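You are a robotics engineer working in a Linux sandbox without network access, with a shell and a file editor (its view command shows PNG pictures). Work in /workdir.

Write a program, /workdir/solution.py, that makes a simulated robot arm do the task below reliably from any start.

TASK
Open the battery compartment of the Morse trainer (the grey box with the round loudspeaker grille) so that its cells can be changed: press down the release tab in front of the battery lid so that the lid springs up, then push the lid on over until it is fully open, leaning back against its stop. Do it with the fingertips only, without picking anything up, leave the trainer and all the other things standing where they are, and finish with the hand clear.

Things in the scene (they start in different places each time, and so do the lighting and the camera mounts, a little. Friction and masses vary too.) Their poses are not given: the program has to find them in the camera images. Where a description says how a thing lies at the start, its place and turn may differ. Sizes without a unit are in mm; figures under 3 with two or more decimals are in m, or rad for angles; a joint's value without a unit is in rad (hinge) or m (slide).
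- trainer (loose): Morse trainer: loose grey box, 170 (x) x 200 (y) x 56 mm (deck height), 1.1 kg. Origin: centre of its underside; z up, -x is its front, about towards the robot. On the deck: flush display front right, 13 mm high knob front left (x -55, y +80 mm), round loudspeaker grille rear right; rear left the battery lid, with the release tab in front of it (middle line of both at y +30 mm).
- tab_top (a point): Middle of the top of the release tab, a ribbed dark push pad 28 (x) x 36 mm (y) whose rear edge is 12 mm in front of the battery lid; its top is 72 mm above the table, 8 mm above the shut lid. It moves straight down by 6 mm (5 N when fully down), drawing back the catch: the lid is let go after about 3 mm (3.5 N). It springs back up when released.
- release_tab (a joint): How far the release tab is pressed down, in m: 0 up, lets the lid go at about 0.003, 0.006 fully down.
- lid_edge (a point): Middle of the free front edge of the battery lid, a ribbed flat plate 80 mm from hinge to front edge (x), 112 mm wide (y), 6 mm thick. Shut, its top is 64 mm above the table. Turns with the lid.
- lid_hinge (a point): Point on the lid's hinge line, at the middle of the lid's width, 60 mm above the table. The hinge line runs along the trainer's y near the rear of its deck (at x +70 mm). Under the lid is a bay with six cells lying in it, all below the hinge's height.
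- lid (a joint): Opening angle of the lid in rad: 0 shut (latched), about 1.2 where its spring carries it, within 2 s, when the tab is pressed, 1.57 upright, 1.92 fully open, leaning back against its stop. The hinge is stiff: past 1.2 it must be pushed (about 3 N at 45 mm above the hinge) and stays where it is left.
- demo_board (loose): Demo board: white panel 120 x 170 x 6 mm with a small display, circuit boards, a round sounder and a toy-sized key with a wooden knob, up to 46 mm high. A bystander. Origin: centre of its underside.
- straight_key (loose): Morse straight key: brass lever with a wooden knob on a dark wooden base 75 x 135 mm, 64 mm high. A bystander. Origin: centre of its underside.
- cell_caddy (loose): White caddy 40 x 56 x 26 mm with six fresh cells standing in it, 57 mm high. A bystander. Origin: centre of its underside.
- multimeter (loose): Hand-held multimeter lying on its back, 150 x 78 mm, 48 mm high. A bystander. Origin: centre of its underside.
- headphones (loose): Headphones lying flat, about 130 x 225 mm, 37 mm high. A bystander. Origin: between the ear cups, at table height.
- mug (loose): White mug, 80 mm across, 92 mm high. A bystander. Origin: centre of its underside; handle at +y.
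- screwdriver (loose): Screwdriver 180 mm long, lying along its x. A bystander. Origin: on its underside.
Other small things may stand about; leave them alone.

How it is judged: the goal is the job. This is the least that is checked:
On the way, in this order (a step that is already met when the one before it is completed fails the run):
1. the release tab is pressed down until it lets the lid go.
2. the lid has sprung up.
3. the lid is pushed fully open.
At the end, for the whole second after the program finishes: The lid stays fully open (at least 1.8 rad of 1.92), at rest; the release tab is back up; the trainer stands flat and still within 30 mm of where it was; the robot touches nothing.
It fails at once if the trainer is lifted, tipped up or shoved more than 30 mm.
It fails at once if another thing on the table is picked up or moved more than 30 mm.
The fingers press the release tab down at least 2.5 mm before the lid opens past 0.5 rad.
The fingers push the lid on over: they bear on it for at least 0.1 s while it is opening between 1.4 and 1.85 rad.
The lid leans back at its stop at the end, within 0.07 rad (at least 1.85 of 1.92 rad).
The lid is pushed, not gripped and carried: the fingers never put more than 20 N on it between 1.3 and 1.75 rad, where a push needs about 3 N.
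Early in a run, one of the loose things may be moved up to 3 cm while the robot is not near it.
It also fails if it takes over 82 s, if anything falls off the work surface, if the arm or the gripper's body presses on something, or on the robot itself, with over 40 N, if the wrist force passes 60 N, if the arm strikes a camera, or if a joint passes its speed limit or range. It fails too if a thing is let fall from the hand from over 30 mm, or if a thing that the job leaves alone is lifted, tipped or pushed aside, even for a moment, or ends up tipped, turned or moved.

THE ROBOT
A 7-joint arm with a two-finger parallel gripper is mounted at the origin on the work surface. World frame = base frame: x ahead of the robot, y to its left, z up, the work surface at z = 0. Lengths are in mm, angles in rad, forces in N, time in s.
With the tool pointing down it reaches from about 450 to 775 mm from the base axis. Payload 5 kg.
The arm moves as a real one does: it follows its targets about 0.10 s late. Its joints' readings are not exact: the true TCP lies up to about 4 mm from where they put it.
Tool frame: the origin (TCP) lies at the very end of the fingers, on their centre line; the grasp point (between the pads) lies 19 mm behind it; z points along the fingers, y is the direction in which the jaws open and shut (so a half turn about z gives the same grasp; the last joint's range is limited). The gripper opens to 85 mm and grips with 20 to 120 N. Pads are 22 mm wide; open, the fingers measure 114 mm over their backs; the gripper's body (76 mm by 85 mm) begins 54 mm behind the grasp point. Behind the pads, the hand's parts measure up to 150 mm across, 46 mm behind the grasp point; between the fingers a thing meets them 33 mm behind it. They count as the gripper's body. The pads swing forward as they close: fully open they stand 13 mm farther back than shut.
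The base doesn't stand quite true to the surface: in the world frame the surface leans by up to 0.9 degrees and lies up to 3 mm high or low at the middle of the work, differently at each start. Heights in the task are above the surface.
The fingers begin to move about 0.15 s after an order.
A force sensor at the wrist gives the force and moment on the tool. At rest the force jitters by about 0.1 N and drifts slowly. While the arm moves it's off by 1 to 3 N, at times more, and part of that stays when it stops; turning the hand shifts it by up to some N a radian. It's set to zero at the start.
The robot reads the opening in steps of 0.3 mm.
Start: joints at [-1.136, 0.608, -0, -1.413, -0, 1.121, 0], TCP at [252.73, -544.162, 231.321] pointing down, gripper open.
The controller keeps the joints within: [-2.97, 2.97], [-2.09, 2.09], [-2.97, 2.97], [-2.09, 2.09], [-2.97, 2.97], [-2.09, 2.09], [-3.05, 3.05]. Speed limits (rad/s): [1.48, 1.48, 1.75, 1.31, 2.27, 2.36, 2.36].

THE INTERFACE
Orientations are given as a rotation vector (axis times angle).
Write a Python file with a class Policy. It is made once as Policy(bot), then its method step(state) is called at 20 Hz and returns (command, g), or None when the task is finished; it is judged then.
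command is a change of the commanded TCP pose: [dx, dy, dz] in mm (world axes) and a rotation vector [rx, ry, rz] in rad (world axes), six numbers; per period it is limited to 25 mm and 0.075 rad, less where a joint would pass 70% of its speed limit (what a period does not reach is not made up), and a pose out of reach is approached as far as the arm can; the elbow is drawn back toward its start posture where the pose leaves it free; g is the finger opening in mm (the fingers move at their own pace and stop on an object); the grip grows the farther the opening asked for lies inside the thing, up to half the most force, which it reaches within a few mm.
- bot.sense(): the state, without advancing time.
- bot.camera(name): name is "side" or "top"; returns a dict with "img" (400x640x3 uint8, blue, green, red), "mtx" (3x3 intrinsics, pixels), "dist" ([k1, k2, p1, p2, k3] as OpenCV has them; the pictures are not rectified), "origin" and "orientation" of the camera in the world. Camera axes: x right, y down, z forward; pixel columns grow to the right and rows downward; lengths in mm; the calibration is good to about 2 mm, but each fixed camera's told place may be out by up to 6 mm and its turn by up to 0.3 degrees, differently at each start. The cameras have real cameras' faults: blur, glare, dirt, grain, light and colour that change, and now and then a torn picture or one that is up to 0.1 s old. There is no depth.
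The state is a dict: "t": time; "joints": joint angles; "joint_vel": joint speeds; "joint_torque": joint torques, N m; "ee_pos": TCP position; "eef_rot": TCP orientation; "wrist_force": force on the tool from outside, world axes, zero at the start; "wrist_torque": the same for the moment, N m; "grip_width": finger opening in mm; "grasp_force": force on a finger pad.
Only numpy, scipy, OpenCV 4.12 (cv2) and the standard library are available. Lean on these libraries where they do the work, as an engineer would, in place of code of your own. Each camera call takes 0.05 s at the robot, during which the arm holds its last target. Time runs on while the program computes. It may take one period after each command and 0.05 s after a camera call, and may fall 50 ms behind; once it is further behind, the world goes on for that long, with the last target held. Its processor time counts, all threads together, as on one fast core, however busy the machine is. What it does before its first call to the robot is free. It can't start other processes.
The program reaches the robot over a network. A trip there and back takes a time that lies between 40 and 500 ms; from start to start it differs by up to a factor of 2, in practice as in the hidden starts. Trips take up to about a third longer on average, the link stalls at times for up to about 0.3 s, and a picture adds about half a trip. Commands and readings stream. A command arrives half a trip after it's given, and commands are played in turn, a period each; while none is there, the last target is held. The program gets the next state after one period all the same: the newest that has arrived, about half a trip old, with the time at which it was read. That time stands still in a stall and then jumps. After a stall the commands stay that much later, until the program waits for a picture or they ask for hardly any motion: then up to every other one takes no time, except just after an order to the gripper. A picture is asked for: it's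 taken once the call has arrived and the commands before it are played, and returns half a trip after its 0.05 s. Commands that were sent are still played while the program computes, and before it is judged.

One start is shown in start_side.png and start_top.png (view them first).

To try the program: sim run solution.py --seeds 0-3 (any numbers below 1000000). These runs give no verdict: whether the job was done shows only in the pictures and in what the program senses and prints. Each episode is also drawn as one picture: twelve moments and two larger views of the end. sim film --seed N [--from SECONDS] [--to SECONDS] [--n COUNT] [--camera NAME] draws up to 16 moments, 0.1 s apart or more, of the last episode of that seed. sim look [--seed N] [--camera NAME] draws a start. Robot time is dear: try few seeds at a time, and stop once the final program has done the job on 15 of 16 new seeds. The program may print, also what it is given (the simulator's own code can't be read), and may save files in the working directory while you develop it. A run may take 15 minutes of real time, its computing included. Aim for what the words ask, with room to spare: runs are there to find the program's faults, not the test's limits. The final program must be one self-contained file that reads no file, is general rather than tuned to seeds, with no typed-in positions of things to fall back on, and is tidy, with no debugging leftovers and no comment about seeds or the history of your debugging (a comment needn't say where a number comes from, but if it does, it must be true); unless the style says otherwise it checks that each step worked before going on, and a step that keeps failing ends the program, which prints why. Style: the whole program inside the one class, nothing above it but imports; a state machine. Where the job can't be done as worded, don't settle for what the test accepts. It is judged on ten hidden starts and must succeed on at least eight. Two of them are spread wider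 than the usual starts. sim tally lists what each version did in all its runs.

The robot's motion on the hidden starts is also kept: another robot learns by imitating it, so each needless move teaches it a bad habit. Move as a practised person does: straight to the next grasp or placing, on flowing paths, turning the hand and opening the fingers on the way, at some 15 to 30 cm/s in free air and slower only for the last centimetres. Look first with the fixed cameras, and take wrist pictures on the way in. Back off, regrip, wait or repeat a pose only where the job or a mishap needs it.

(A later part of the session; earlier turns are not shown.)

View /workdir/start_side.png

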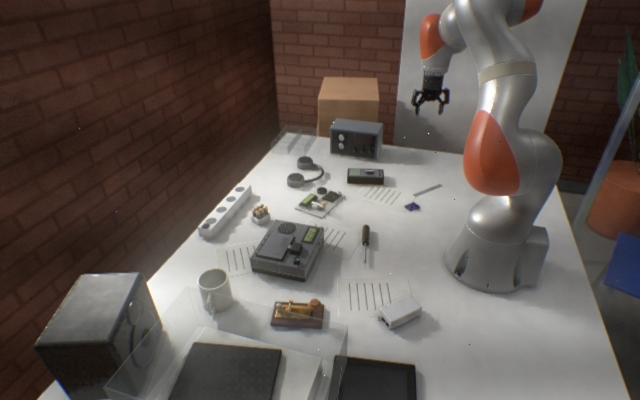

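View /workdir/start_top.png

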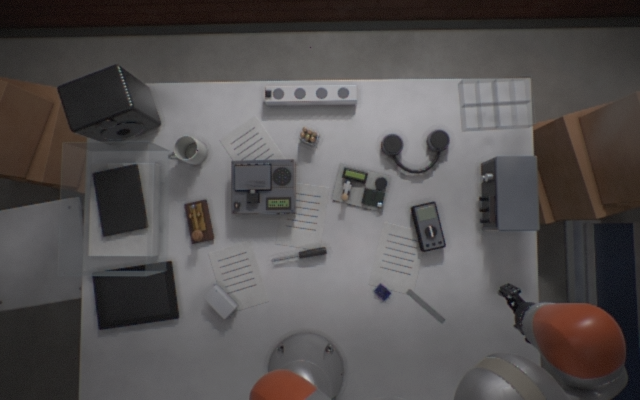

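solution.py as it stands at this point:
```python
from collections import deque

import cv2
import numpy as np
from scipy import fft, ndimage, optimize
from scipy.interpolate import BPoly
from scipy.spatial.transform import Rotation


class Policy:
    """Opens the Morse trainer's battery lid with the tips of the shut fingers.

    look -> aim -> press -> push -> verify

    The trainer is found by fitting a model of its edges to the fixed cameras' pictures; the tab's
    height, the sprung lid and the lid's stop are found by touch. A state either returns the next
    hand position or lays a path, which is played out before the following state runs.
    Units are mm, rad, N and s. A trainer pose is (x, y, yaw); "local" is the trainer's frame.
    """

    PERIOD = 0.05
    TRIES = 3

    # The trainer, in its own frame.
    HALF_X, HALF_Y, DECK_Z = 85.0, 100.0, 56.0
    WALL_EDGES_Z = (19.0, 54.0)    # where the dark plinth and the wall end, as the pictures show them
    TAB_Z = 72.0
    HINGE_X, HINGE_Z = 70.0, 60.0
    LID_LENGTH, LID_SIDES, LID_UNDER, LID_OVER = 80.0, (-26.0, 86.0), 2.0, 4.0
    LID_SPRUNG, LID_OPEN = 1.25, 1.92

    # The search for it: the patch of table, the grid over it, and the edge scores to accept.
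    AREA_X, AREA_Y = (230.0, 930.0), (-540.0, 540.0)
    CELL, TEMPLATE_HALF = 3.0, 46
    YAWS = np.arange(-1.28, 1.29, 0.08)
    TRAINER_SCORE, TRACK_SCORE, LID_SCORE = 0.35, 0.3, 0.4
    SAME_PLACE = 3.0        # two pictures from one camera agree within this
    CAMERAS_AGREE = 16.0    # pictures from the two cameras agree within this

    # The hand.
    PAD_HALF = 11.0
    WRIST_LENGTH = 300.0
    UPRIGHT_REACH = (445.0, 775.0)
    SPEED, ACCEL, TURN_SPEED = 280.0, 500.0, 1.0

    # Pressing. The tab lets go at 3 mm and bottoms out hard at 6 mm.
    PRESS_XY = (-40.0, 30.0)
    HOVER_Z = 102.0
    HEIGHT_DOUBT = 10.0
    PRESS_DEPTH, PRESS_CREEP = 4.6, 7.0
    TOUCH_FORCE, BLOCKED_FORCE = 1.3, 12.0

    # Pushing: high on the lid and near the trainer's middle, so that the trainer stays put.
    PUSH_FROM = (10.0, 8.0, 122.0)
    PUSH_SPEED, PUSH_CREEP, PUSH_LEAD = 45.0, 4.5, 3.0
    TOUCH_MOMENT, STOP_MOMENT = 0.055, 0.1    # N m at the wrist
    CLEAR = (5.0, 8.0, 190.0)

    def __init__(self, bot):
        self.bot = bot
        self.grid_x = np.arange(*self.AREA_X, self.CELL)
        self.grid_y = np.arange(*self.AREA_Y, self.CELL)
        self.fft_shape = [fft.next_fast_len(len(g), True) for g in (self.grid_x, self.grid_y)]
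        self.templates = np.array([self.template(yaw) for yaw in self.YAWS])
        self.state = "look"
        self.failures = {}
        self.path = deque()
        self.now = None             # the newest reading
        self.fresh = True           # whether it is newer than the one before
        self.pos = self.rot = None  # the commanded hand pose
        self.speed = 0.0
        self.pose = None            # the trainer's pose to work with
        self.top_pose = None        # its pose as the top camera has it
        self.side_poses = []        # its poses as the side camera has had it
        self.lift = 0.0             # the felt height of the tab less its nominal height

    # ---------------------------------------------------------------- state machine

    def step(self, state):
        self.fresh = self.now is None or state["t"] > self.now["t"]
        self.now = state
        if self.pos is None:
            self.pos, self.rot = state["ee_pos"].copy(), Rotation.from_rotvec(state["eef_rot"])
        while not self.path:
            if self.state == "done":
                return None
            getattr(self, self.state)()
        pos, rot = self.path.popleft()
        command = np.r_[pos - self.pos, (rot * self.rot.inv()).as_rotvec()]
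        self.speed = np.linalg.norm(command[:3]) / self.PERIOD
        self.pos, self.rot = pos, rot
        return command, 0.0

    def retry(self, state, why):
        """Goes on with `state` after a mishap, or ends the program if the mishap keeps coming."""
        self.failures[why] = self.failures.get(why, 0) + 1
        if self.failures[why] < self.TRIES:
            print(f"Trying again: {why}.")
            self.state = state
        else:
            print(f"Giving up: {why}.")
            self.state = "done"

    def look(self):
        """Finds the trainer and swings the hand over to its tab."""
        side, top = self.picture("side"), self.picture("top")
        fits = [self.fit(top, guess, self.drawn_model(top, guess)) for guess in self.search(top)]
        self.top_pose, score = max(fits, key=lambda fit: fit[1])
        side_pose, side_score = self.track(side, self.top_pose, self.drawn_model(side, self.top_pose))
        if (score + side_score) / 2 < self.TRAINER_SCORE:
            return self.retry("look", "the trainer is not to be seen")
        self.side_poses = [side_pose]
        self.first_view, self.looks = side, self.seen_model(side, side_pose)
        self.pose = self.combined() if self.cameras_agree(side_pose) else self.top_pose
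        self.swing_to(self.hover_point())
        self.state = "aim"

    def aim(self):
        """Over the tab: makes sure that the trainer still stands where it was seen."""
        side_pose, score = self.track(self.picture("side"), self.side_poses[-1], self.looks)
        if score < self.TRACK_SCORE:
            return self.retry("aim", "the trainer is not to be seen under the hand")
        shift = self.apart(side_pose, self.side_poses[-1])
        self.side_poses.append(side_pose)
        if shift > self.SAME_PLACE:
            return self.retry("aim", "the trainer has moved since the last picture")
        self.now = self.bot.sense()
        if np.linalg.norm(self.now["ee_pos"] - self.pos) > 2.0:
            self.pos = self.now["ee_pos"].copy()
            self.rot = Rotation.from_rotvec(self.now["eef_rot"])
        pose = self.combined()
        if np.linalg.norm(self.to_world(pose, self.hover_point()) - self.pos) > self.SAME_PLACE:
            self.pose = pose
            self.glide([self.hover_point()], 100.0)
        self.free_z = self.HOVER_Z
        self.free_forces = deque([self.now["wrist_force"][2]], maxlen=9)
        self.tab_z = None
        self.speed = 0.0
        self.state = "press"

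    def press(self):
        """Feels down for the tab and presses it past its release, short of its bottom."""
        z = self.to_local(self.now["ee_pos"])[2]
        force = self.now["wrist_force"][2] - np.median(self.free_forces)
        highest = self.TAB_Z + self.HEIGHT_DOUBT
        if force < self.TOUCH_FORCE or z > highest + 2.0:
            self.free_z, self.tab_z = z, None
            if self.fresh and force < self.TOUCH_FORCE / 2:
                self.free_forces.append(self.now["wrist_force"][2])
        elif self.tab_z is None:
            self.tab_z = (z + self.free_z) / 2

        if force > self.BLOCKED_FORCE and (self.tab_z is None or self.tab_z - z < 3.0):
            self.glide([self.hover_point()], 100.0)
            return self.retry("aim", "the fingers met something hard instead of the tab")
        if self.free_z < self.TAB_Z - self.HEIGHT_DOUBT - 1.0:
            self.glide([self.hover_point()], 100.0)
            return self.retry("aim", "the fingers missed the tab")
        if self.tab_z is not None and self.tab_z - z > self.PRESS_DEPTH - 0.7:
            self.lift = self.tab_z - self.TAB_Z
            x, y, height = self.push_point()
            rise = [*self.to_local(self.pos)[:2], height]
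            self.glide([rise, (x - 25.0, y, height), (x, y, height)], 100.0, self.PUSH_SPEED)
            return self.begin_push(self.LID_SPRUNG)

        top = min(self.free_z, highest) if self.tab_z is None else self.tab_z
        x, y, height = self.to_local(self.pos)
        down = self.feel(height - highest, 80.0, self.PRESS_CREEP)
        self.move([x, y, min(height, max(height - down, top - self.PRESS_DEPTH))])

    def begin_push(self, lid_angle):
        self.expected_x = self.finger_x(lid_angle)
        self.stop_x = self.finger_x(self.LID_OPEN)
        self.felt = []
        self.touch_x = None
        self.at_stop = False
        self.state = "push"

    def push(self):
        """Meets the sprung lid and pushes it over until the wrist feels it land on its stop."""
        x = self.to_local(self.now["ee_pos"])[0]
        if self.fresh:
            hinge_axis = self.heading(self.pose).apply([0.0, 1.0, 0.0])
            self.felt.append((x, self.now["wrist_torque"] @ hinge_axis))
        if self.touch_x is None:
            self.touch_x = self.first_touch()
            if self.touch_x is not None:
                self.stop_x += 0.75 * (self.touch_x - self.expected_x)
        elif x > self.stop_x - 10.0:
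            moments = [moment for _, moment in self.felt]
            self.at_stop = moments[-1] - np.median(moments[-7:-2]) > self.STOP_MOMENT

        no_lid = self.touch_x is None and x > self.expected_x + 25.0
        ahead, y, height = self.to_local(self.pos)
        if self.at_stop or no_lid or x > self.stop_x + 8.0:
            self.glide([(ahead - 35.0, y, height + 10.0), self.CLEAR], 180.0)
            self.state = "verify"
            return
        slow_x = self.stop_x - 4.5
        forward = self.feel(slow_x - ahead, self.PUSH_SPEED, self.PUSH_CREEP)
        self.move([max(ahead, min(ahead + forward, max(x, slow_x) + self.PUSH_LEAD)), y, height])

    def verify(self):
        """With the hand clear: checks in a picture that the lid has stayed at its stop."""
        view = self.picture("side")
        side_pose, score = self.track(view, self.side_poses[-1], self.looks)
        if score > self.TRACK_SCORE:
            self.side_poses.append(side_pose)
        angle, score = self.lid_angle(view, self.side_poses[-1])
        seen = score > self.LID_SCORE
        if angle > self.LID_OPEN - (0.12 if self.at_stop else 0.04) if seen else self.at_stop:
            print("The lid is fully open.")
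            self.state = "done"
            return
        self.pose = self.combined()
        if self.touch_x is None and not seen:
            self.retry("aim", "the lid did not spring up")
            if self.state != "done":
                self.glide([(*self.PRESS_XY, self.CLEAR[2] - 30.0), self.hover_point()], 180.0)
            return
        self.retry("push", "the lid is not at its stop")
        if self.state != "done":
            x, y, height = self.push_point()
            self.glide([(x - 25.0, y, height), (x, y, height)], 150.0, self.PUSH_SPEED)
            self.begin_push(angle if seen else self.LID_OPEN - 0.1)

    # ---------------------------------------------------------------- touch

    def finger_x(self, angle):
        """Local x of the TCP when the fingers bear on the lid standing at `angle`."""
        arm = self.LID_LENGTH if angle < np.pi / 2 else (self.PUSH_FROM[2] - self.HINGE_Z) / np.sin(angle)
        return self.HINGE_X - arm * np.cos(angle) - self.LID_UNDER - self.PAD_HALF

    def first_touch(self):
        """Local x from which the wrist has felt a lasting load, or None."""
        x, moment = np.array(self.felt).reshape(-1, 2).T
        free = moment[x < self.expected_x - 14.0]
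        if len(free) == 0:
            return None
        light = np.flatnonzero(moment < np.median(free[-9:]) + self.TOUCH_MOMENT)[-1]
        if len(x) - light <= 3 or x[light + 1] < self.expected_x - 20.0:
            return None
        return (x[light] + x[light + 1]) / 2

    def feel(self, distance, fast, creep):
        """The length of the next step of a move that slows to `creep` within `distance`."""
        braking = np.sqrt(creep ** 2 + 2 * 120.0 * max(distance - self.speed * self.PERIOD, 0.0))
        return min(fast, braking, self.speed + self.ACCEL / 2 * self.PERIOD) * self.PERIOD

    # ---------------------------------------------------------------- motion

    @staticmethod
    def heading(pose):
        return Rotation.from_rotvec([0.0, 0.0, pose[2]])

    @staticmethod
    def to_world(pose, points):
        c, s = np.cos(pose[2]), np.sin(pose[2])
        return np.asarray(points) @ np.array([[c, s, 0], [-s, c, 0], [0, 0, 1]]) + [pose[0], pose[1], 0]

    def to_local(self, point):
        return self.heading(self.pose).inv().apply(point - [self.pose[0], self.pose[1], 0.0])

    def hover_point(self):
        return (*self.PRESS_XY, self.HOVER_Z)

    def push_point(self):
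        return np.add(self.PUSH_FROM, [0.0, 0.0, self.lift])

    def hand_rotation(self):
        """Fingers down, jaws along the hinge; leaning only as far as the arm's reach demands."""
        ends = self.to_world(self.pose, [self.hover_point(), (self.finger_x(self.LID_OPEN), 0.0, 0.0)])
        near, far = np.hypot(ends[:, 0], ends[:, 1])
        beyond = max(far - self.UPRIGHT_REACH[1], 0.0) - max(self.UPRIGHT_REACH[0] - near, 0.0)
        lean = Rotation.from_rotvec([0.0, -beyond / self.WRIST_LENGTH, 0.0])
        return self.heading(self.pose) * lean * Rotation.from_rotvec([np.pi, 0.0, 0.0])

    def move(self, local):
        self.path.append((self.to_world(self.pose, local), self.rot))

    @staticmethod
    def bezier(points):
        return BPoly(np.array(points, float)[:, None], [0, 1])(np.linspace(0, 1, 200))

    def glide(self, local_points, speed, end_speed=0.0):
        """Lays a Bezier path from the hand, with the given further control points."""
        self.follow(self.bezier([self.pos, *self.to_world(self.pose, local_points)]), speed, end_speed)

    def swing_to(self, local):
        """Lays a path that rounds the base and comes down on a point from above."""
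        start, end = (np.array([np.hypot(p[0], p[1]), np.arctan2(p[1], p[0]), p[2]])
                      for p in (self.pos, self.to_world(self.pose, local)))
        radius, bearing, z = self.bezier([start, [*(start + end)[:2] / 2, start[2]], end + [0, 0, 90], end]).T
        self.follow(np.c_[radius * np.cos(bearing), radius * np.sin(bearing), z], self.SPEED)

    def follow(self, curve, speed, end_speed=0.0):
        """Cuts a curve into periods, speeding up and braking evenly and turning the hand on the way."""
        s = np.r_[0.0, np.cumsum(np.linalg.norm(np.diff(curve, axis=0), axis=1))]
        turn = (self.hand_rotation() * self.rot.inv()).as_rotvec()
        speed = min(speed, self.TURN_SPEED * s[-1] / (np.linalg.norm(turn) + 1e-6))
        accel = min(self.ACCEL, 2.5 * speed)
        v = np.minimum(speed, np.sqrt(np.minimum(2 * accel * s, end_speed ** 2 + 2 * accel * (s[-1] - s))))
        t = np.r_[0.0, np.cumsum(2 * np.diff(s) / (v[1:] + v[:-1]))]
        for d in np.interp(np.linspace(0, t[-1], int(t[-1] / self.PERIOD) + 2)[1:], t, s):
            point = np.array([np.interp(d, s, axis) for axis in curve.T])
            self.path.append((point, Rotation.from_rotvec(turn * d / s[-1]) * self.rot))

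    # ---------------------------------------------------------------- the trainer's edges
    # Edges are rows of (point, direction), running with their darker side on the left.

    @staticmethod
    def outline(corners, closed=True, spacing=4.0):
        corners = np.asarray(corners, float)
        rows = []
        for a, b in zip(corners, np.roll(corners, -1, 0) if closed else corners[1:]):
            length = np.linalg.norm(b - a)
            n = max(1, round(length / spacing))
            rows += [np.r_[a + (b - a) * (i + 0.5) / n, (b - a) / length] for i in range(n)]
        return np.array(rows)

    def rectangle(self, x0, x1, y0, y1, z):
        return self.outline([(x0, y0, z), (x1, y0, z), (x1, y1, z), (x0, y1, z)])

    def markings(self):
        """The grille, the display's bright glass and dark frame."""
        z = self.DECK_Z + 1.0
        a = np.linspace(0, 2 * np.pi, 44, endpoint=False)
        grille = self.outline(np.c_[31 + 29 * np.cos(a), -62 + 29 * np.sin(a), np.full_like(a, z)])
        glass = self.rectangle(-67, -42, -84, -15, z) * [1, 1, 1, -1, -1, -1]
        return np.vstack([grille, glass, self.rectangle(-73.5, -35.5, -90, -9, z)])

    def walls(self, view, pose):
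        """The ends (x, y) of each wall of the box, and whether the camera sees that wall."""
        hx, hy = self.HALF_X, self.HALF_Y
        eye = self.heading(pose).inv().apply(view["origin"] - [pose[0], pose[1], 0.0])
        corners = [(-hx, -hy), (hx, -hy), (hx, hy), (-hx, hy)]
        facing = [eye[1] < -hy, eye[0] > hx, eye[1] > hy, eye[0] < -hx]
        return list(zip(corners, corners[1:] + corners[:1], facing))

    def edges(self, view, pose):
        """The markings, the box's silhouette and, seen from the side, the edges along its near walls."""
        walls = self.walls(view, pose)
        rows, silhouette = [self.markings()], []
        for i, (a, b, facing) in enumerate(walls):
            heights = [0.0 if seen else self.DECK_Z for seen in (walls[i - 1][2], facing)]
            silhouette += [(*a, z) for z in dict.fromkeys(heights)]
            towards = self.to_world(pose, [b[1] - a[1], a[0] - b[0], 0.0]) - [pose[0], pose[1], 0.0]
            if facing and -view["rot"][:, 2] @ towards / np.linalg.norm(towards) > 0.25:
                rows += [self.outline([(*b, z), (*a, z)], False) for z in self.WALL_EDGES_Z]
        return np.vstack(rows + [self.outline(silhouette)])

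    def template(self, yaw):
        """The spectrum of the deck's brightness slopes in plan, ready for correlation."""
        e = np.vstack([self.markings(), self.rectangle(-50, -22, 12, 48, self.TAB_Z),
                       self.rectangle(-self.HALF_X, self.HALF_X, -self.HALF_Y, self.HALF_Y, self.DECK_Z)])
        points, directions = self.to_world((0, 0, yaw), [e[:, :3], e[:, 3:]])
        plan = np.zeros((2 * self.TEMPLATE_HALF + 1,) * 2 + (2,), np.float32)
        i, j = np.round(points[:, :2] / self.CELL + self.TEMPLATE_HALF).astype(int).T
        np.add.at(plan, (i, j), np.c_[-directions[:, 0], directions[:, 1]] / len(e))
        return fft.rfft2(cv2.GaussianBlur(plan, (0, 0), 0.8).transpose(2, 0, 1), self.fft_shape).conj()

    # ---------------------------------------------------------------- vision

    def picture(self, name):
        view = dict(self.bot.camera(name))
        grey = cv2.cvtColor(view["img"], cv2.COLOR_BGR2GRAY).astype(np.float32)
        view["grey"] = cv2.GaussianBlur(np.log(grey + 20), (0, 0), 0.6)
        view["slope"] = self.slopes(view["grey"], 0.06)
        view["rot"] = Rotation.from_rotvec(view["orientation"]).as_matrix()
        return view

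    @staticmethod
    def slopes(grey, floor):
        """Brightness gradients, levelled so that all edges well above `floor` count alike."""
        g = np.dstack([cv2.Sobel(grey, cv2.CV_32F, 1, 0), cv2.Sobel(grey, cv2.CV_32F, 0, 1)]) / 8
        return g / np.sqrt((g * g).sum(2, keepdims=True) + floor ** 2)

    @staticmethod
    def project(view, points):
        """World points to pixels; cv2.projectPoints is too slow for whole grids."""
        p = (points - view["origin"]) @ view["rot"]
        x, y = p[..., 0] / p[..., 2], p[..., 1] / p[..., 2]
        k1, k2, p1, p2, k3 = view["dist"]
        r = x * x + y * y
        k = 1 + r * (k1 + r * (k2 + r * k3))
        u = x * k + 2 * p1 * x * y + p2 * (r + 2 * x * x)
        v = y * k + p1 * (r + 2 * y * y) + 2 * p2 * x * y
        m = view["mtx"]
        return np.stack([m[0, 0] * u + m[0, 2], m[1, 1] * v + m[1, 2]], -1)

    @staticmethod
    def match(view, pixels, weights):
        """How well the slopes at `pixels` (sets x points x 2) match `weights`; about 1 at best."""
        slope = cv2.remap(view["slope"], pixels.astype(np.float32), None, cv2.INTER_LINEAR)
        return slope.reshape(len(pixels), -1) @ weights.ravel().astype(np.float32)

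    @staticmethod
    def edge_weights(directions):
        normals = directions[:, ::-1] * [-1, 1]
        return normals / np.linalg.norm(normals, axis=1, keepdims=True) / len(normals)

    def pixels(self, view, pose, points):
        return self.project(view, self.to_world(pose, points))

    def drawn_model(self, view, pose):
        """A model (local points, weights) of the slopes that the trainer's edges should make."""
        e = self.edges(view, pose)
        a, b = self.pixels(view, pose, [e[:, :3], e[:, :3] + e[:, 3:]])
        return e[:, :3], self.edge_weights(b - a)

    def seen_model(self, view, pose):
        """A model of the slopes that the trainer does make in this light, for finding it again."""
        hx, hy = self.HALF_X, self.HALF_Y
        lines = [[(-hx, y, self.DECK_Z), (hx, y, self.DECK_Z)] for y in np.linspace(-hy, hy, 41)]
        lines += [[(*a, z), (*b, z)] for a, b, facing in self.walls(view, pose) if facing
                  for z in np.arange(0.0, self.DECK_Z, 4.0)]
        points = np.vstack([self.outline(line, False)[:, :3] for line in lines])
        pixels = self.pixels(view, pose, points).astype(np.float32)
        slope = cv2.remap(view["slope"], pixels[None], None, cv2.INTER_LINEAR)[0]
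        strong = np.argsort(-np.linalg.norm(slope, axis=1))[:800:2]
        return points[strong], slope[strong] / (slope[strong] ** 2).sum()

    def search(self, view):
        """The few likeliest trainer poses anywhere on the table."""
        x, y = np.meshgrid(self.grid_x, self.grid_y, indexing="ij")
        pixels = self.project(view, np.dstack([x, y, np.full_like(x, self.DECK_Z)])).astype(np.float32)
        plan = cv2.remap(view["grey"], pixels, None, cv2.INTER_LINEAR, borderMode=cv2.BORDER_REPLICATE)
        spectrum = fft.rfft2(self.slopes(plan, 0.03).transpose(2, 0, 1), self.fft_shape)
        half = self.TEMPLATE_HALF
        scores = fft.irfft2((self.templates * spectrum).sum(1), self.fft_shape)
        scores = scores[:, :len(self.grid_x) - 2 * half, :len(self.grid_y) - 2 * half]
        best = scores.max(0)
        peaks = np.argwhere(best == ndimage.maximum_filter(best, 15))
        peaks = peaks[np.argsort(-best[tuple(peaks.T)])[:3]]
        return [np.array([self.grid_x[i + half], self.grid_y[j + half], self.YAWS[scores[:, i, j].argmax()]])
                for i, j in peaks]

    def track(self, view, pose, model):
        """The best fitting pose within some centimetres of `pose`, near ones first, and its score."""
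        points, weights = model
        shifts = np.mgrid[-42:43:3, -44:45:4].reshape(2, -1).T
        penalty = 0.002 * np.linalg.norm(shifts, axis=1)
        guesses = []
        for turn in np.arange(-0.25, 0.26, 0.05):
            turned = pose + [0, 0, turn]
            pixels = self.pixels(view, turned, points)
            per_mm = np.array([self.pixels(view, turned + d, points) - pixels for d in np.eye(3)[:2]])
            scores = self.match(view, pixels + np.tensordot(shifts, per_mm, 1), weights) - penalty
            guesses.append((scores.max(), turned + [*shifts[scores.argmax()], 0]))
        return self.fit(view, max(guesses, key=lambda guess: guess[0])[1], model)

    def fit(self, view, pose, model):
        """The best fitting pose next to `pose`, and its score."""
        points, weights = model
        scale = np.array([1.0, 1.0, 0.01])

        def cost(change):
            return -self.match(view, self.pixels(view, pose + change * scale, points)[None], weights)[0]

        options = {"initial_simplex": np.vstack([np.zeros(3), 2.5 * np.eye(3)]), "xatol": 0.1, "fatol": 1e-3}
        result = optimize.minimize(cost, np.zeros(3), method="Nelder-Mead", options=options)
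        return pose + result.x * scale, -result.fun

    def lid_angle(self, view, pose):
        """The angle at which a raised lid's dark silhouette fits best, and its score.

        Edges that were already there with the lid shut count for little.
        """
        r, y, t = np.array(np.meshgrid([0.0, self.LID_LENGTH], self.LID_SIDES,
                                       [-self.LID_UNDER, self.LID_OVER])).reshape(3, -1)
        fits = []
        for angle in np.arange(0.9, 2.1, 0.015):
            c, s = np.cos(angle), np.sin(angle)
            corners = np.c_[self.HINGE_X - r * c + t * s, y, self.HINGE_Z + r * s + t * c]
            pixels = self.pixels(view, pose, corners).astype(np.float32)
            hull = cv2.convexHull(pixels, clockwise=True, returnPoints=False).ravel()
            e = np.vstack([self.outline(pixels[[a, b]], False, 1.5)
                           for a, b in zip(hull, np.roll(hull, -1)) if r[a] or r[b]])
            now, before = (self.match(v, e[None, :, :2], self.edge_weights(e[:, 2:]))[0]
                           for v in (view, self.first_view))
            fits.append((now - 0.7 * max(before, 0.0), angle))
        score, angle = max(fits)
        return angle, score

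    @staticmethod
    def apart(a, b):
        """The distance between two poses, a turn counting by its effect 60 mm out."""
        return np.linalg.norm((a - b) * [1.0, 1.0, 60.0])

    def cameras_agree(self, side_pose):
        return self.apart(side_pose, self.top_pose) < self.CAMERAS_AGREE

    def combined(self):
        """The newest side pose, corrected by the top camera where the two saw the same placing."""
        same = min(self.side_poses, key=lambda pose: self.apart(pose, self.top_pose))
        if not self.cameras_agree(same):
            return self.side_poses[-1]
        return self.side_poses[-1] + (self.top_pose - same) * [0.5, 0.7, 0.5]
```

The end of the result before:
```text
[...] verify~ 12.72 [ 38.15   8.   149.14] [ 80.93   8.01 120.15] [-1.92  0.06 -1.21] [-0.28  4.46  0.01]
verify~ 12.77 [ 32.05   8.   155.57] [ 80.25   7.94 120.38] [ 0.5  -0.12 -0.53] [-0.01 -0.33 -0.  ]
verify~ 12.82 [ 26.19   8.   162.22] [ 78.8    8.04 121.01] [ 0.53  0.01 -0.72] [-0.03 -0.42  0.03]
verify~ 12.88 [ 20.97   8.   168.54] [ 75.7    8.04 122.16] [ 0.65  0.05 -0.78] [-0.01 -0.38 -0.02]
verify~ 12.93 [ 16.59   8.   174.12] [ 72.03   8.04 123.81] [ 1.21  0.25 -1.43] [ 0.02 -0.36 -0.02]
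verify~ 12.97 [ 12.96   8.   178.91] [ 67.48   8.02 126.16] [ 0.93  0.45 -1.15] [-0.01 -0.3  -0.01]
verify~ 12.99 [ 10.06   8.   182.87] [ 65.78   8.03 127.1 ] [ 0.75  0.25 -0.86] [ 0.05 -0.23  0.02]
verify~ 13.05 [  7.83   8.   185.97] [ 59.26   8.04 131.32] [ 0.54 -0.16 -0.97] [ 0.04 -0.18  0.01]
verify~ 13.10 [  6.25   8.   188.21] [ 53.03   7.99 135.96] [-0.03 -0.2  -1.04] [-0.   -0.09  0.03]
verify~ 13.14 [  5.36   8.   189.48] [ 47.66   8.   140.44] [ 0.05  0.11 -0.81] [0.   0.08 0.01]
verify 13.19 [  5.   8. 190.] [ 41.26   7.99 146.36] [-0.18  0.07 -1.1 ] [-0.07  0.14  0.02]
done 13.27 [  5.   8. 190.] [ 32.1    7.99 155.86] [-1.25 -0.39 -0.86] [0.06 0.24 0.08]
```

```bash
cd /workdir; python3 - <<'E'
s=open('solution.py').read()
def rep(a,b):
    global s
    assert s.count(a)==1,a
    s=s.replace(a,b)
def between(a,b,new):
    global s
    i=s.index(a); j=s.index(b,i); s=s[:i]+new+s[j:]
rep("TRIES = 3","TRIES = 4")
rep('''        self.lift = 0.0             # the felt height of the tab less its nominal height
''','''        self.first_view = None      # the first side picture
        self.looks = None           # the trainer's looks in that picture
        self.free_z = None          # the newest height at which the fingers were free
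        self.free_forces = None     # the newest upward force readings of the free fingers
        self.tab_z = None           # the felt height of the tab
        self.felt = []              # (local x, wrist moment) along the push
        self.expected_x = None      # local x at which the fingers should meet the lid
        self.touch_x = None         # local x at which they did
        self.stop_x = None          # local x at which the lid should reach its stop
        self.at_stop = False
''')
rep('''        pose = self.combined()
        if np.linalg.norm(self.to_world(pose, self.hover_point()) - self.pos) > self.SAME_PLACE:
            self.pose = pose
''','''        self.pose = self.combined()
        if np.linalg.norm(self.to_local(self.pos) - self.hover_point()) > self.SAME_PLACE:
''')
rep('''            self.lift = self.tab_z - self.TAB_Z
''','')
rep("[0.0, 0.0, self.lift]","[0.0, 0.0, self.tab_z - self.TAB_Z]")
rep('''            moments = [moment for _, moment in self.felt]
            self.at_stop = moments[-1] - np.median(moments[-7:-2]) > self.STOP_MOMENT
''','''            self.at_stop = self.stop_felt()
''')
rep('''    def feel(self''','''    def stop_felt(self):
        """Whether the load has just jumped, and beyond all that the stiff hinge has asked so far."""
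        moments = [moment for x, moment in self.felt if x > self.touch_x]
        earlier = moments[:-2]
        return moments[-1] > max(np.median(earlier[-5:]) + self.STOP_MOMENT, max(earlier) + self.STOP_MOMENT / 2)

    def feel(self''')
between("    def verify(self):","    # ---------------------------------------------------------------- touch",'''    def verify(self):
        """With the hand clear: checks in a picture that the lid leans back and the trainer stands."""
        view = self.picture("side")
        side_pose, score = self.track(view, self.side_poses[-1], self.looks)
        if score < self.TRACK_SCORE:
            return self.retry("verify", "the trainer is not to be seen after the push")
        slid = np.linalg.norm((side_pose - self.side_poses[-1])[:2])
        self.side_poses.append(side_pose)
        self.pose = self.combined()
        angle, score = self.lid_angle(view, side_pose)
        seen = score > self.LID_SCORE
        leaning = angle > self.LID_OPEN - self.ANGLE_DOUBT
        # Only a push against the stop is hard enough to slide the trainer.
        if (self.at_stop and (leaning or not seen)) or (seen and leaning and slid > 2 * self.SAME_PLACE):
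            print("The lid is fully open.")
            self.state = "done"
        elif seen or self.touch_x is not None:
            if self.retry("push", "the lid is not at its stop"):
                x, y, height = self.push_point()
                self.glide([(x - 25.0, y, height), (x, y, height)], 150.0, self.PUSH_SPEED)
                self.begin_push(min(angle if seen else np.inf, self.LID_OPEN - self.ANGLE_DOUBT))
        elif self.retry("aim", "the lid did not spring up"):
            self.glide([(*self.PRESS_XY, self.CLEAR[2] - 30.0), self.hover_point()], 180.0)

''')
between("    def retry(","    def look(",'''    def retry(self, state, why):
        """Goes on with `state` after a mishap; ends the program, and says False, if it keeps coming."""
        self.failures[why] = self.failures.get(why, 0) + 1
        again = self.failures[why] < self.TRIES
        print(f"{'Trying again' if again else 'Giving up'}: {why}.")
        self.state = state if again else "done"
        return again

''')
rep("    SAME_PLACE = 3.0 ","    ANGLE_DOUBT = 0.15      # the lid's angle in a picture is good to this\n    SAME_PLACE = 3.0 ")
between("    def hand_rotation(","        lean = ",'''    def hand_rotation(self, point):
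        """Fingers down at a world point, jaws along the hinge; leaning only if the arm's reach demands."""
        near = np.linalg.norm(point[:2])
        far = np.linalg.norm(self.to_world(self.pose, [self.finger_x(self.LID_OPEN), 0.0, 0.0]))
        beyond = max(far - self.UPRIGHT_REACH[1], 0.0) - max(self.UPRIGHT_REACH[0] - near, 0.0)
''')
rep("self.hand_rotation() *","self.hand_rotation(curve[-1]) *")
rep("checks in a picture that the lid leans back and the trainer stands.","checks in a picture that the lid is still leaning back.")
open('solution.py','w').write(s)
t=open('tail.txt').read().replace("s.lift","s.tab_z-72").replace("_Base = Policy","np.set_printoptions(suppress=True)\n_Base = Policy")
open('tail.txt','w').write(t)
E
cat > probe.txt <<'E'

_B2=Policy
class Policy(_B2):
    probed=False
    def verify(s):
        super().verify()
        if s.state=='done' and not s.probed:
            s.probed=True; s.x0=s.felt[-1][0]
            for i in range(40): s.move(s.to_local(s.pos))
            s.state='p1'
    def p1(s):
        x,y,h=s.push_point(); s.glide([(s.x0-30,y,h),(s.x0-7,y,h)],120.); s.state='p2'; s.rec=[]
    def p2(s):
        x=s.to_local(s.now['ee_pos'])[0]; m=s.now['wrist_torque']@s.heading(s.pose).apply([0,1,0]); s.rec.append((x-s.x0,m))
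        if m>.6 or x>s.x0+4:
            print(np.round(s.rec[-22:],2).T); s.glide([s.CLEAR],100.); s.state='done'; return
        s.move(s.to_local(s.pos)+[.15,0,0])
E
cat solution.py tail.txt probe.txt > probe.py; sim run probe.py --seeds 3
```

```text
seed 3: ran (22.87 s, 0.13 s of it while the program computed)
  peaks (forces smoothed over 0.04 s; joint_speed as a share of its limit): {'wrist_N': 4.12, 'joint_speed': 0.31}
  printed:
      look t=0.0 side [562.19 -87.76   0.16] 0.77 top [557.92 -92.     0.16]
      aim t=3.7 side [562.03 -87.66   0.16] 0.96 top [557.92 -92.     0.16]
      lift -1.8 touch 30.6 stop felt True at 79.3 pred 78.7 nominal 79.6 lead 2.2 M [0.34 0.34 0.34 0.55]
      verify t=13.3 side [564.09 -87.65   0.16] 0.85 top [557.92 -92.     0.16]
      lid 1.85 score 0.83 moved 2.1
    The lid is fully open.
    [[-3.43 -3.23 -3.08 -2.94 -2.84 -2.79 -2.63 -2.41 -2.18 -2.02 -1.87 -1.71
      -1.71 -1.53 -1.27 -1.15 -0.99 -0.84 -0.68 -0.57 -0.53 -0.43]
     [ 0.    0.01  0.01  0.01  0.01  0.    0.    0.    0.    0.01  0.01  0.01
       0.01  0.01  0.01  0.01  0.01  0.    0.1   0.29  0.45  0.63]]
      id 1799218890807443185
seed 3 drawn, picture: /workdir/pics/film_13_3.png
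1 run
```

```bash
cd /workdir; cat > f1.txt <<'E'

_B2=Policy
class Policy(_B2):
    UPRIGHT_REACH=(520.,655.)
E
cat > f2.txt <<'E'

_B2=Policy
class Policy(_B2):
    PRESS_DEPTH=1.8
    n=0
    def verify(s):
        s.PRESS_DEPTH=4.6; super().verify()
    def push(s):
        if s.n==0 and s.touch_x is not None and s.felt[-1][0]>40:
            s.n=1; a,y,h=s.to_local(s.pos); s.glide([(a-35,y,h+10),s.CLEAR],180.); s.state='verify'; return
        super().push()
E
cat solution.py tail.txt f1.txt > f1.py; cat solution.py tail.txt f2.txt > f2.py; sim run f1.py --seeds 1-2; sim run f2.py --seeds 4
```

```text
seed 1: ran (16.46 s, 0.17 s of it while the program computed)
  peaks (forces smoothed over 0.04 s; joint_speed as a share of its limit): {'wrist_N': 4.26, 'joint_speed': 0.33}
  printed:
      look t=0.0 side [ 614.59 -135.62    0.22] 0.45 top [ 614.28 -134.94    0.2 ]
      aim t=4.0 side [ 614.52 -135.92    0.22] 1.00 top [ 614.28 -134.94    0.2 ]
      lift 0.8 touch 37.8 stop felt True at 87.0 pred 84.1 nominal 79.6 lead 2.7 M [0.5  0.5  0.53 0.82]
      verify t=14.2 side [ 616.47 -136.63    0.2 ] 0.86 top [ 614.28 -134.94    0.2 ]
      lid 1.97 score 0.79 moved 2.1
    The lid is fully open.
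      id 1799218958787021794
seed 2: ran (15.98 s, 0.17 s of it while the program computed)
  peaks (forces smoothed over 0.04 s; joint_speed as a share of its limit): {'wrist_N': 5.48, 'joint_speed': 0.3}
  printed:
      look t=0.0 side [473.16 155.09  -0.3 ] 0.84 top [469.49 154.33  -0.3 ]
      aim t=4.9 side [472.64 155.11  -0.31] 0.90 top [469.49 154.33  -0.3 ]
      lift 3.5 touch 25.0 stop felt True at 75.6 pred 74.5 nominal 79.6 lead 2.6 M [0.27 0.28 0.34 0.55]
      verify t=13.8 side [475.02 154.61  -0.31] 0.82 top [469.49 154.33  -0.3 ]
      lid 1.91 score 0.93 moved 2.4
    The lid is fully open.
      id 1799218957865764420
seed 1 drawn, picture: /workdir/pics/film_15_1.png
seed 2 drawn, picture: /workdir/pics/film_15_2.png
2 run
seed 4: ran (28.4 s, 0.31 s of it while the program computed)
  peaks (forces smoothed over 0.04 s; joint_speed as a share of its limit): {'wrist_N': 4.76, 'joint_speed': 0.32}
  printed:
      look t=0.0 side [510.45 208.33   0.06] 0.84 top [510.6  207.78   0.03]
      aim t=5.0 side [510.26 208.51   0.05] 0.92 top [510.6  207.78   0.03]
      lift 3.2 touch None stop felt False at 58.4 pred 79.6 nominal 79.6 lead 15.1 M [-0. -0. -0.  0.]
      verify t=12.3 side [510.5  208.2    0.05] 0.99 top [510.6  207.78   0.03]
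      lid 1.19 score 0.15 moved 0.4
    Trying again: the lid did not spring up.
      aim t=13.9 side [510.28 208.4    0.05] 0.93 top [510.6  207.78   0.03]
      verify t=20.3 side [510.57 208.04   0.05] 0.88 top [510.6  207.78   0.03]
      lid 1.62 score 0.91 moved 0.5
    Trying again: the lid is not at its stop.
      lift 3.1 touch 59.9 stop felt True at 82.4 pred 79.4 nominal 79.6 lead 2.2 M [0.32 0.33 0.41 0.74]
      verify t=26.4 side [512.34 208.34   0.05] 0.87 top [510.6  207.78   0.03]
      lid 1.92 score 0.89 moved 1.8
    The lid is fully open.
      id 1799219021637560854
seed 4 drawn, picture: /workdir/pics/film_16_4.png
1 run
```

```bash
cd /workdir; python3 - <<'E'
s=open('solution.py').read()
s=s.replace('''            print("The lid is fully open.")
''','''            felt = "felt" if self.at_stop else "not felt"
            shown = f"{angle:.2f} rad" if seen else "unclear"
            print(f"The lid is fully open (stop {felt}, {shown} in the picture); the trainer slid {slid:.1f} mm.")
''')
s=s.replace('''        self.speed = 0.0
        self.pose = None ''','''        self.speed = 0.0            # the commanded speed
        self.pose = None ''')
open('solution.py','w').write(s)
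E
sed -n 1,300p solution.py; awk 'length>118' solution.py
```

```text
from collections import deque

import cv2
import numpy as np
from scipy import fft, ndimage, optimize
from scipy.interpolate import BPoly
from scipy.spatial.transform import Rotation


class Policy:
    """Opens the Morse trainer's battery lid with the tips of the shut fingers.

    look -> aim -> press -> push -> verify

    The trainer is found by fitting a model of its edges to the fixed cameras' pictures; the tab's
    height, the sprung lid and the lid's stop are found by touch. A state either returns the next
    hand position or lays a path, which is played out before the following state runs.
    Units are mm, rad, N and s. A trainer pose is (x, y, yaw); "local" is the trainer's frame.
    """

    PERIOD = 0.05
    TRIES = 4

    # The trainer, in its own frame.
    HALF_X, HALF_Y, DECK_Z = 85.0, 100.0, 56.0
    WALL_EDGES_Z = (19.0, 54.0)    # where the dark plinth and the wall end, as the pictures show them
    TAB_Z = 72.0
    HINGE_X, HINGE_Z = 70.0, 60.0
    LID_LENGTH, LID_SIDES, LID_UNDER, LID_OVER = 80.0, (-26.0, 86.0), 2.0, 4.0
    LID_SPRUNG, LID_OPEN = 1.25, 1.92

    # The search for it: the patch of table, the grid over it, and the edge scores to accept.
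    AREA_X, AREA_Y = (230.0, 930.0), (-540.0, 540.0)
    CELL, TEMPLATE_HALF = 3.0, 46
    YAWS = np.arange(-1.28, 1.29, 0.08)
    TRAINER_SCORE, TRACK_SCORE, LID_SCORE = 0.35, 0.3, 0.4
    ANGLE_DOUBT = 0.15      # the lid's angle in a picture is good to this
    SAME_PLACE = 3.0        # two pictures from one camera agree within this
    CAMERAS_AGREE = 16.0    # pictures from the two cameras agree within this

    # The hand.
    PAD_HALF = 11.0
    WRIST_LENGTH = 300.0
    UPRIGHT_REACH = (445.0, 775.0)
    SPEED, ACCEL, TURN_SPEED = 280.0, 500.0, 1.0

    # Pressing. The tab lets go at 3 mm and bottoms out hard at 6 mm.
    PRESS_XY = (-40.0, 30.0)
    HOVER_Z = 102.0
    HEIGHT_DOUBT = 10.0
    PRESS_DEPTH, PRESS_CREEP = 4.6, 7.0
    TOUCH_FORCE, BLOCKED_FORCE = 1.3, 12.0

    # Pushing: high on the lid and near the trainer's middle, so that the trainer stays put.
    PUSH_FROM = (10.0, 8.0, 122.0)
    PUSH_SPEED, PUSH_CREEP, PUSH_LEAD = 45.0, 4.5, 3.0
    TOUCH_MOMENT, STOP_MOMENT = 0.055, 0.1    # N m at the wrist
    CLEAR = (5.0, 8.0, 190.0)

    def __init__(self, bot):
        self.bot = bot
        self.grid_x = np.arange(*self.AREA_X, self.CELL)
        self.grid_y = np.arange(*self.AREA_Y, self.CELL)
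        self.fft_shape = [fft.next_fast_len(len(g), True) for g in (self.grid_x, self.grid_y)]
        self.templates = np.array([self.template(yaw) for yaw in self.YAWS])
        self.state = "look"
        self.failures = {}
        self.path = deque()
        self.now = None             # the newest reading
        self.fresh = True           # whether it is newer than the one before
        self.pos = self.rot = None  # the commanded hand pose
        self.speed = 0.0            # the commanded speed
        self.pose = None            # the trainer's pose to work with
        self.top_pose = None        # its pose as the top camera has it
        self.side_poses = []        # its poses as the side camera has had it
        self.first_view = None      # the first side picture
        self.looks = None           # the trainer's looks in that picture
        self.free_z = None          # the newest height at which the fingers were free
        self.free_forces = None     # the newest upward force readings of the free fingers
        self.tab_z = None           # the felt height of the tab
        self.felt = []              # (local x, wrist moment) along the push
        self.expected_x = None      # local x at which the fingers should meet the lid
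        self.touch_x = None         # local x at which they did
        self.stop_x = None          # local x at which the lid should reach its stop
        self.at_stop = False

    # ---------------------------------------------------------------- state machine

    def step(self, state):
        self.fresh = self.now is None or state["t"] > self.now["t"]
        self.now = state
        if self.pos is None:
            self.pos, self.rot = state["ee_pos"].copy(), Rotation.from_rotvec(state["eef_rot"])
        while not self.path:
            if self.state == "done":
                return None
            getattr(self, self.state)()
        pos, rot = self.path.popleft()
        command = np.r_[pos - self.pos, (rot * self.rot.inv()).as_rotvec()]
        self.speed = np.linalg.norm(command[:3]) / self.PERIOD
        self.pos, self.rot = pos, rot
        return command, 0.0

    def retry(self, state, why):
        """Goes on with `state` after a mishap; ends the program, and says False, if it keeps coming."""
        self.failures[why] = self.failures.get(why, 0) + 1
        again = self.failures[why] < self.TRIES
        print(f"{'Trying again' if again else 'Giving up'}: {why}.")
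        self.state = state if again else "done"
        return again

    def look(self):
        """Finds the trainer and swings the hand over to its tab."""
        side, top = self.picture("side"), self.picture("top")
        fits = [self.fit(top, guess, self.drawn_model(top, guess)) for guess in self.search(top)]
        self.top_pose, score = max(fits, key=lambda fit: fit[1])
        side_pose, side_score = self.track(side, self.top_pose, self.drawn_model(side, self.top_pose))
        if (score + side_score) / 2 < self.TRAINER_SCORE:
            return self.retry("look", "the trainer is not to be seen")
        self.side_poses = [side_pose]
        self.first_view, self.looks = side, self.seen_model(side, side_pose)
        self.pose = self.combined() if self.cameras_agree(side_pose) else self.top_pose
        self.swing_to(self.hover_point())
        self.state = "aim"

    def aim(self):
        """Over the tab: makes sure that the trainer still stands where it was seen."""
        side_pose, score = self.track(self.picture("side"), self.side_poses[-1], self.looks)
        if score < self.TRACK_SCORE:
            return self.retry("aim", "the trainer is not to be seen under the hand")
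        shift = self.apart(side_pose, self.side_poses[-1])
        self.side_poses.append(side_pose)
        if shift > self.SAME_PLACE:
            return self.retry("aim", "the trainer has moved since the last picture")
        self.now = self.bot.sense()
        if np.linalg.norm(self.now["ee_pos"] - self.pos) > 2.0:
            self.pos = self.now["ee_pos"].copy()
            self.rot = Rotation.from_rotvec(self.now["eef_rot"])
        self.pose = self.combined()
        if np.linalg.norm(self.to_local(self.pos) - self.hover_point()) > self.SAME_PLACE:
            self.glide([self.hover_point()], 100.0)
        self.free_z = self.HOVER_Z
        self.free_forces = deque([self.now["wrist_force"][2]], maxlen=9)
        self.tab_z = None
        self.speed = 0.0
        self.state = "press"

    def press(self):
        """Feels down for the tab and presses it past its release, short of its bottom."""
        z = self.to_local(self.now["ee_pos"])[2]
        force = self.now["wrist_force"][2] - np.median(self.free_forces)
        highest = self.TAB_Z + self.HEIGHT_DOUBT
        if force < self.TOUCH_FORCE or z > highest + 2.0:
            self.free_z, self.tab_z = z, None
            if self.fresh and force < self.TOUCH_FORCE / 2:
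                self.free_forces.append(self.now["wrist_force"][2])
        elif self.tab_z is None:
            self.tab_z = (z + self.free_z) / 2

        if force > self.BLOCKED_FORCE and (self.tab_z is None or self.tab_z - z < 3.0):
            self.glide([self.hover_point()], 100.0)
            return self.retry("aim", "the fingers met something hard instead of the tab")
        if self.free_z < self.TAB_Z - self.HEIGHT_DOUBT - 1.0:
            self.glide([self.hover_point()], 100.0)
            return self.retry("aim", "the fingers missed the tab")
        if self.tab_z is not None and self.tab_z - z > self.PRESS_DEPTH - 0.7:
            x, y, height = self.push_point()
            rise = [*self.to_local(self.pos)[:2], height]
            self.glide([rise, (x - 25.0, y, height), (x, y, height)], 100.0, self.PUSH_SPEED)
            return self.begin_push(self.LID_SPRUNG)

        top = min(self.free_z, highest) if self.tab_z is None else self.tab_z
        x, y, height = self.to_local(self.pos)
        down = self.feel(height - highest, 80.0, self.PRESS_CREEP)
        self.move([x, y, min(height, max(height - down, top - self.PRESS_DEPTH))])

    def begin_push(self, lid_angle):
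        self.expected_x = self.finger_x(lid_angle)
        self.stop_x = self.finger_x(self.LID_OPEN)
        self.felt = []
        self.touch_x = None
        self.at_stop = False
        self.state = "push"

    def push(self):
        """Meets the sprung lid and pushes it over until the wrist feels it land on its stop."""
        x = self.to_local(self.now["ee_pos"])[0]
        if self.fresh:
            hinge_axis = self.heading(self.pose).apply([0.0, 1.0, 0.0])
            self.felt.append((x, self.now["wrist_torque"] @ hinge_axis))
        if self.touch_x is None:
            self.touch_x = self.first_touch()
            if self.touch_x is not None:
                self.stop_x += 0.75 * (self.touch_x - self.expected_x)
        elif x > self.stop_x - 10.0:
            self.at_stop = self.stop_felt()

        no_lid = self.touch_x is None and x > self.expected_x + 25.0
        ahead, y, height = self.to_local(self.pos)
        if self.at_stop or no_lid or x > self.stop_x + 8.0:
            self.glide([(ahead - 35.0, y, height + 10.0), self.CLEAR], 180.0)
            self.state = "verify"
            return
        slow_x = self.stop_x - 4.5
        forward = self.feel(slow_x - ahead, self.PUSH_SPEED, self.PUSH_CREEP)
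        self.move([max(ahead, min(ahead + forward, max(x, slow_x) + self.PUSH_LEAD)), y, height])

    def verify(self):
        """With the hand clear: checks in a picture that the lid is still leaning back."""
        view = self.picture("side")
        side_pose, score = self.track(view, self.side_poses[-1], self.looks)
        if score < self.TRACK_SCORE:
            return self.retry("verify", "the trainer is not to be seen after the push")
        slid = np.linalg.norm((side_pose - self.side_poses[-1])[:2])
        self.side_poses.append(side_pose)
        self.pose = self.combined()
        angle, score = self.lid_angle(view, side_pose)
        seen = score > self.LID_SCORE
        leaning = angle > self.LID_OPEN - self.ANGLE_DOUBT
        # Only a push against the stop is hard enough to slide the trainer.
        if (self.at_stop and (leaning or not seen)) or (seen and leaning and slid > 2 * self.SAME_PLACE):
            felt = "felt" if self.at_stop else "not felt"
            shown = f"{angle:.2f} rad" if seen else "unclear"
            print(f"The lid is fully open (stop {felt}, {shown} in the picture); the trainer slid {slid:.1f} mm.")
            self.state = "done"
        elif seen or self.touch_x is not None:
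            if self.retry("push", "the lid is not at its stop"):
                x, y, height = self.push_point()
                self.glide([(x - 25.0, y, height), (x, y, height)], 150.0, self.PUSH_SPEED)
                self.begin_push(min(angle if seen else np.inf, self.LID_OPEN - self.ANGLE_DOUBT))
        elif self.retry("aim", "the lid did not spring up"):
            self.glide([(*self.PRESS_XY, self.CLEAR[2] - 30.0), self.hover_point()], 180.0)

    # ---------------------------------------------------------------- touch

    def finger_x(self, angle):
        """Local x of the TCP when the fingers bear on the lid standing at `angle`."""
        arm = self.LID_LENGTH if angle < np.pi / 2 else (self.PUSH_FROM[2] - self.HINGE_Z) / np.sin(angle)
        return self.HINGE_X - arm * np.cos(angle) - self.LID_UNDER - self.PAD_HALF

    def first_touch(self):
        """Local x from which the wrist has felt a lasting load, or None."""
        x, moment = np.array(self.felt).reshape(-1, 2).T
        free = moment[x < self.expected_x - 14.0]
        if len(free) == 0:
            return None
        light = np.flatnonzero(moment < np.median(free[-9:]) + self.TOUCH_MOMENT)[-1]
        if len(x) - light <= 3 or x[light + 1] < self.expected_x - 20.0:
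            return None
        return (x[light] + x[light + 1]) / 2

    def stop_felt(self):
        """Whether the load has just jumped, and beyond all that the stiff hinge has asked so far."""
        moments = [moment for x, moment in self.felt if x > self.touch_x]
        earlier = moments[:-2]
        return moments[-1] > max(np.median(earlier[-5:]) + self.STOP_MOMENT, max(earlier) + self.STOP_MOMENT / 2)

    def feel(self, distance, fast, creep):
        """The length of the next step of a move that slows to `creep` within `distance`."""
        braking = np.sqrt(creep ** 2 + 2 * 120.0 * max(distance - self.speed * self.PERIOD, 0.0))
        return min(fast, braking, self.speed + self.ACCEL / 2 * self.PERIOD) * self.PERIOD

    # ---------------------------------------------------------------- motion

    @staticmethod
    def heading(pose):
        return Rotation.from_rotvec([0.0, 0.0, pose[2]])

    @staticmethod
    def to_world(pose, points):
        c, s = np.cos(pose[2]), np.sin(pose[2])
        return np.asarray(points) @ np.array([[c, s, 0], [-s, c, 0], [0, 0, 1]]) + [pose[0], pose[1], 0]

    def to_local(self, point):
        return self.heading(self.pose).inv().apply(point - [self.pose[0], self.pose[1], 0.0])

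    def hover_point(self):
        return (*self.PRESS_XY, self.HOVER_Z)

    def push_point(self):
        return np.add(self.PUSH_FROM, [0.0, 0.0, self.tab_z - self.TAB_Z])

    def hand_rotation(self, point):
        """Fingers down at a world point, jaws along the hinge; leaning only if the arm's reach demands."""
        near = np.linalg.norm(point[:2])
        far = np.linalg.norm(self.to_world(self.pose, [self.finger_x(self.LID_OPEN), 0.0, 0.0]))
        beyond = max(far - self.UPRIGHT_REACH[1], 0.0) - max(self.UPRIGHT_REACH[0] - near, 0.0)
        lean = Rotation.from_rotvec([0.0, -beyond / self.WRIST_LENGTH, 0.0])
        return self.heading(self.pose) * lean * Rotation.from_rotvec([np.pi, 0.0, 0.0])

    def move(self, local):
        self.path.append((self.to_world(self.pose, local), self.rot))

    @staticmethod
    def bezier(points):
        return BPoly(np.array(points, float)[:, None], [0, 1])(np.linspace(0, 1, 200))

    def glide(self, local_points, speed, end_speed=0.0):
        """Lays a Bezier path from the hand, with the given further control points."""
        self.follow(self.bezier([self.pos, *self.to_world(self.pose, local_points)]), speed, end_speed)
```

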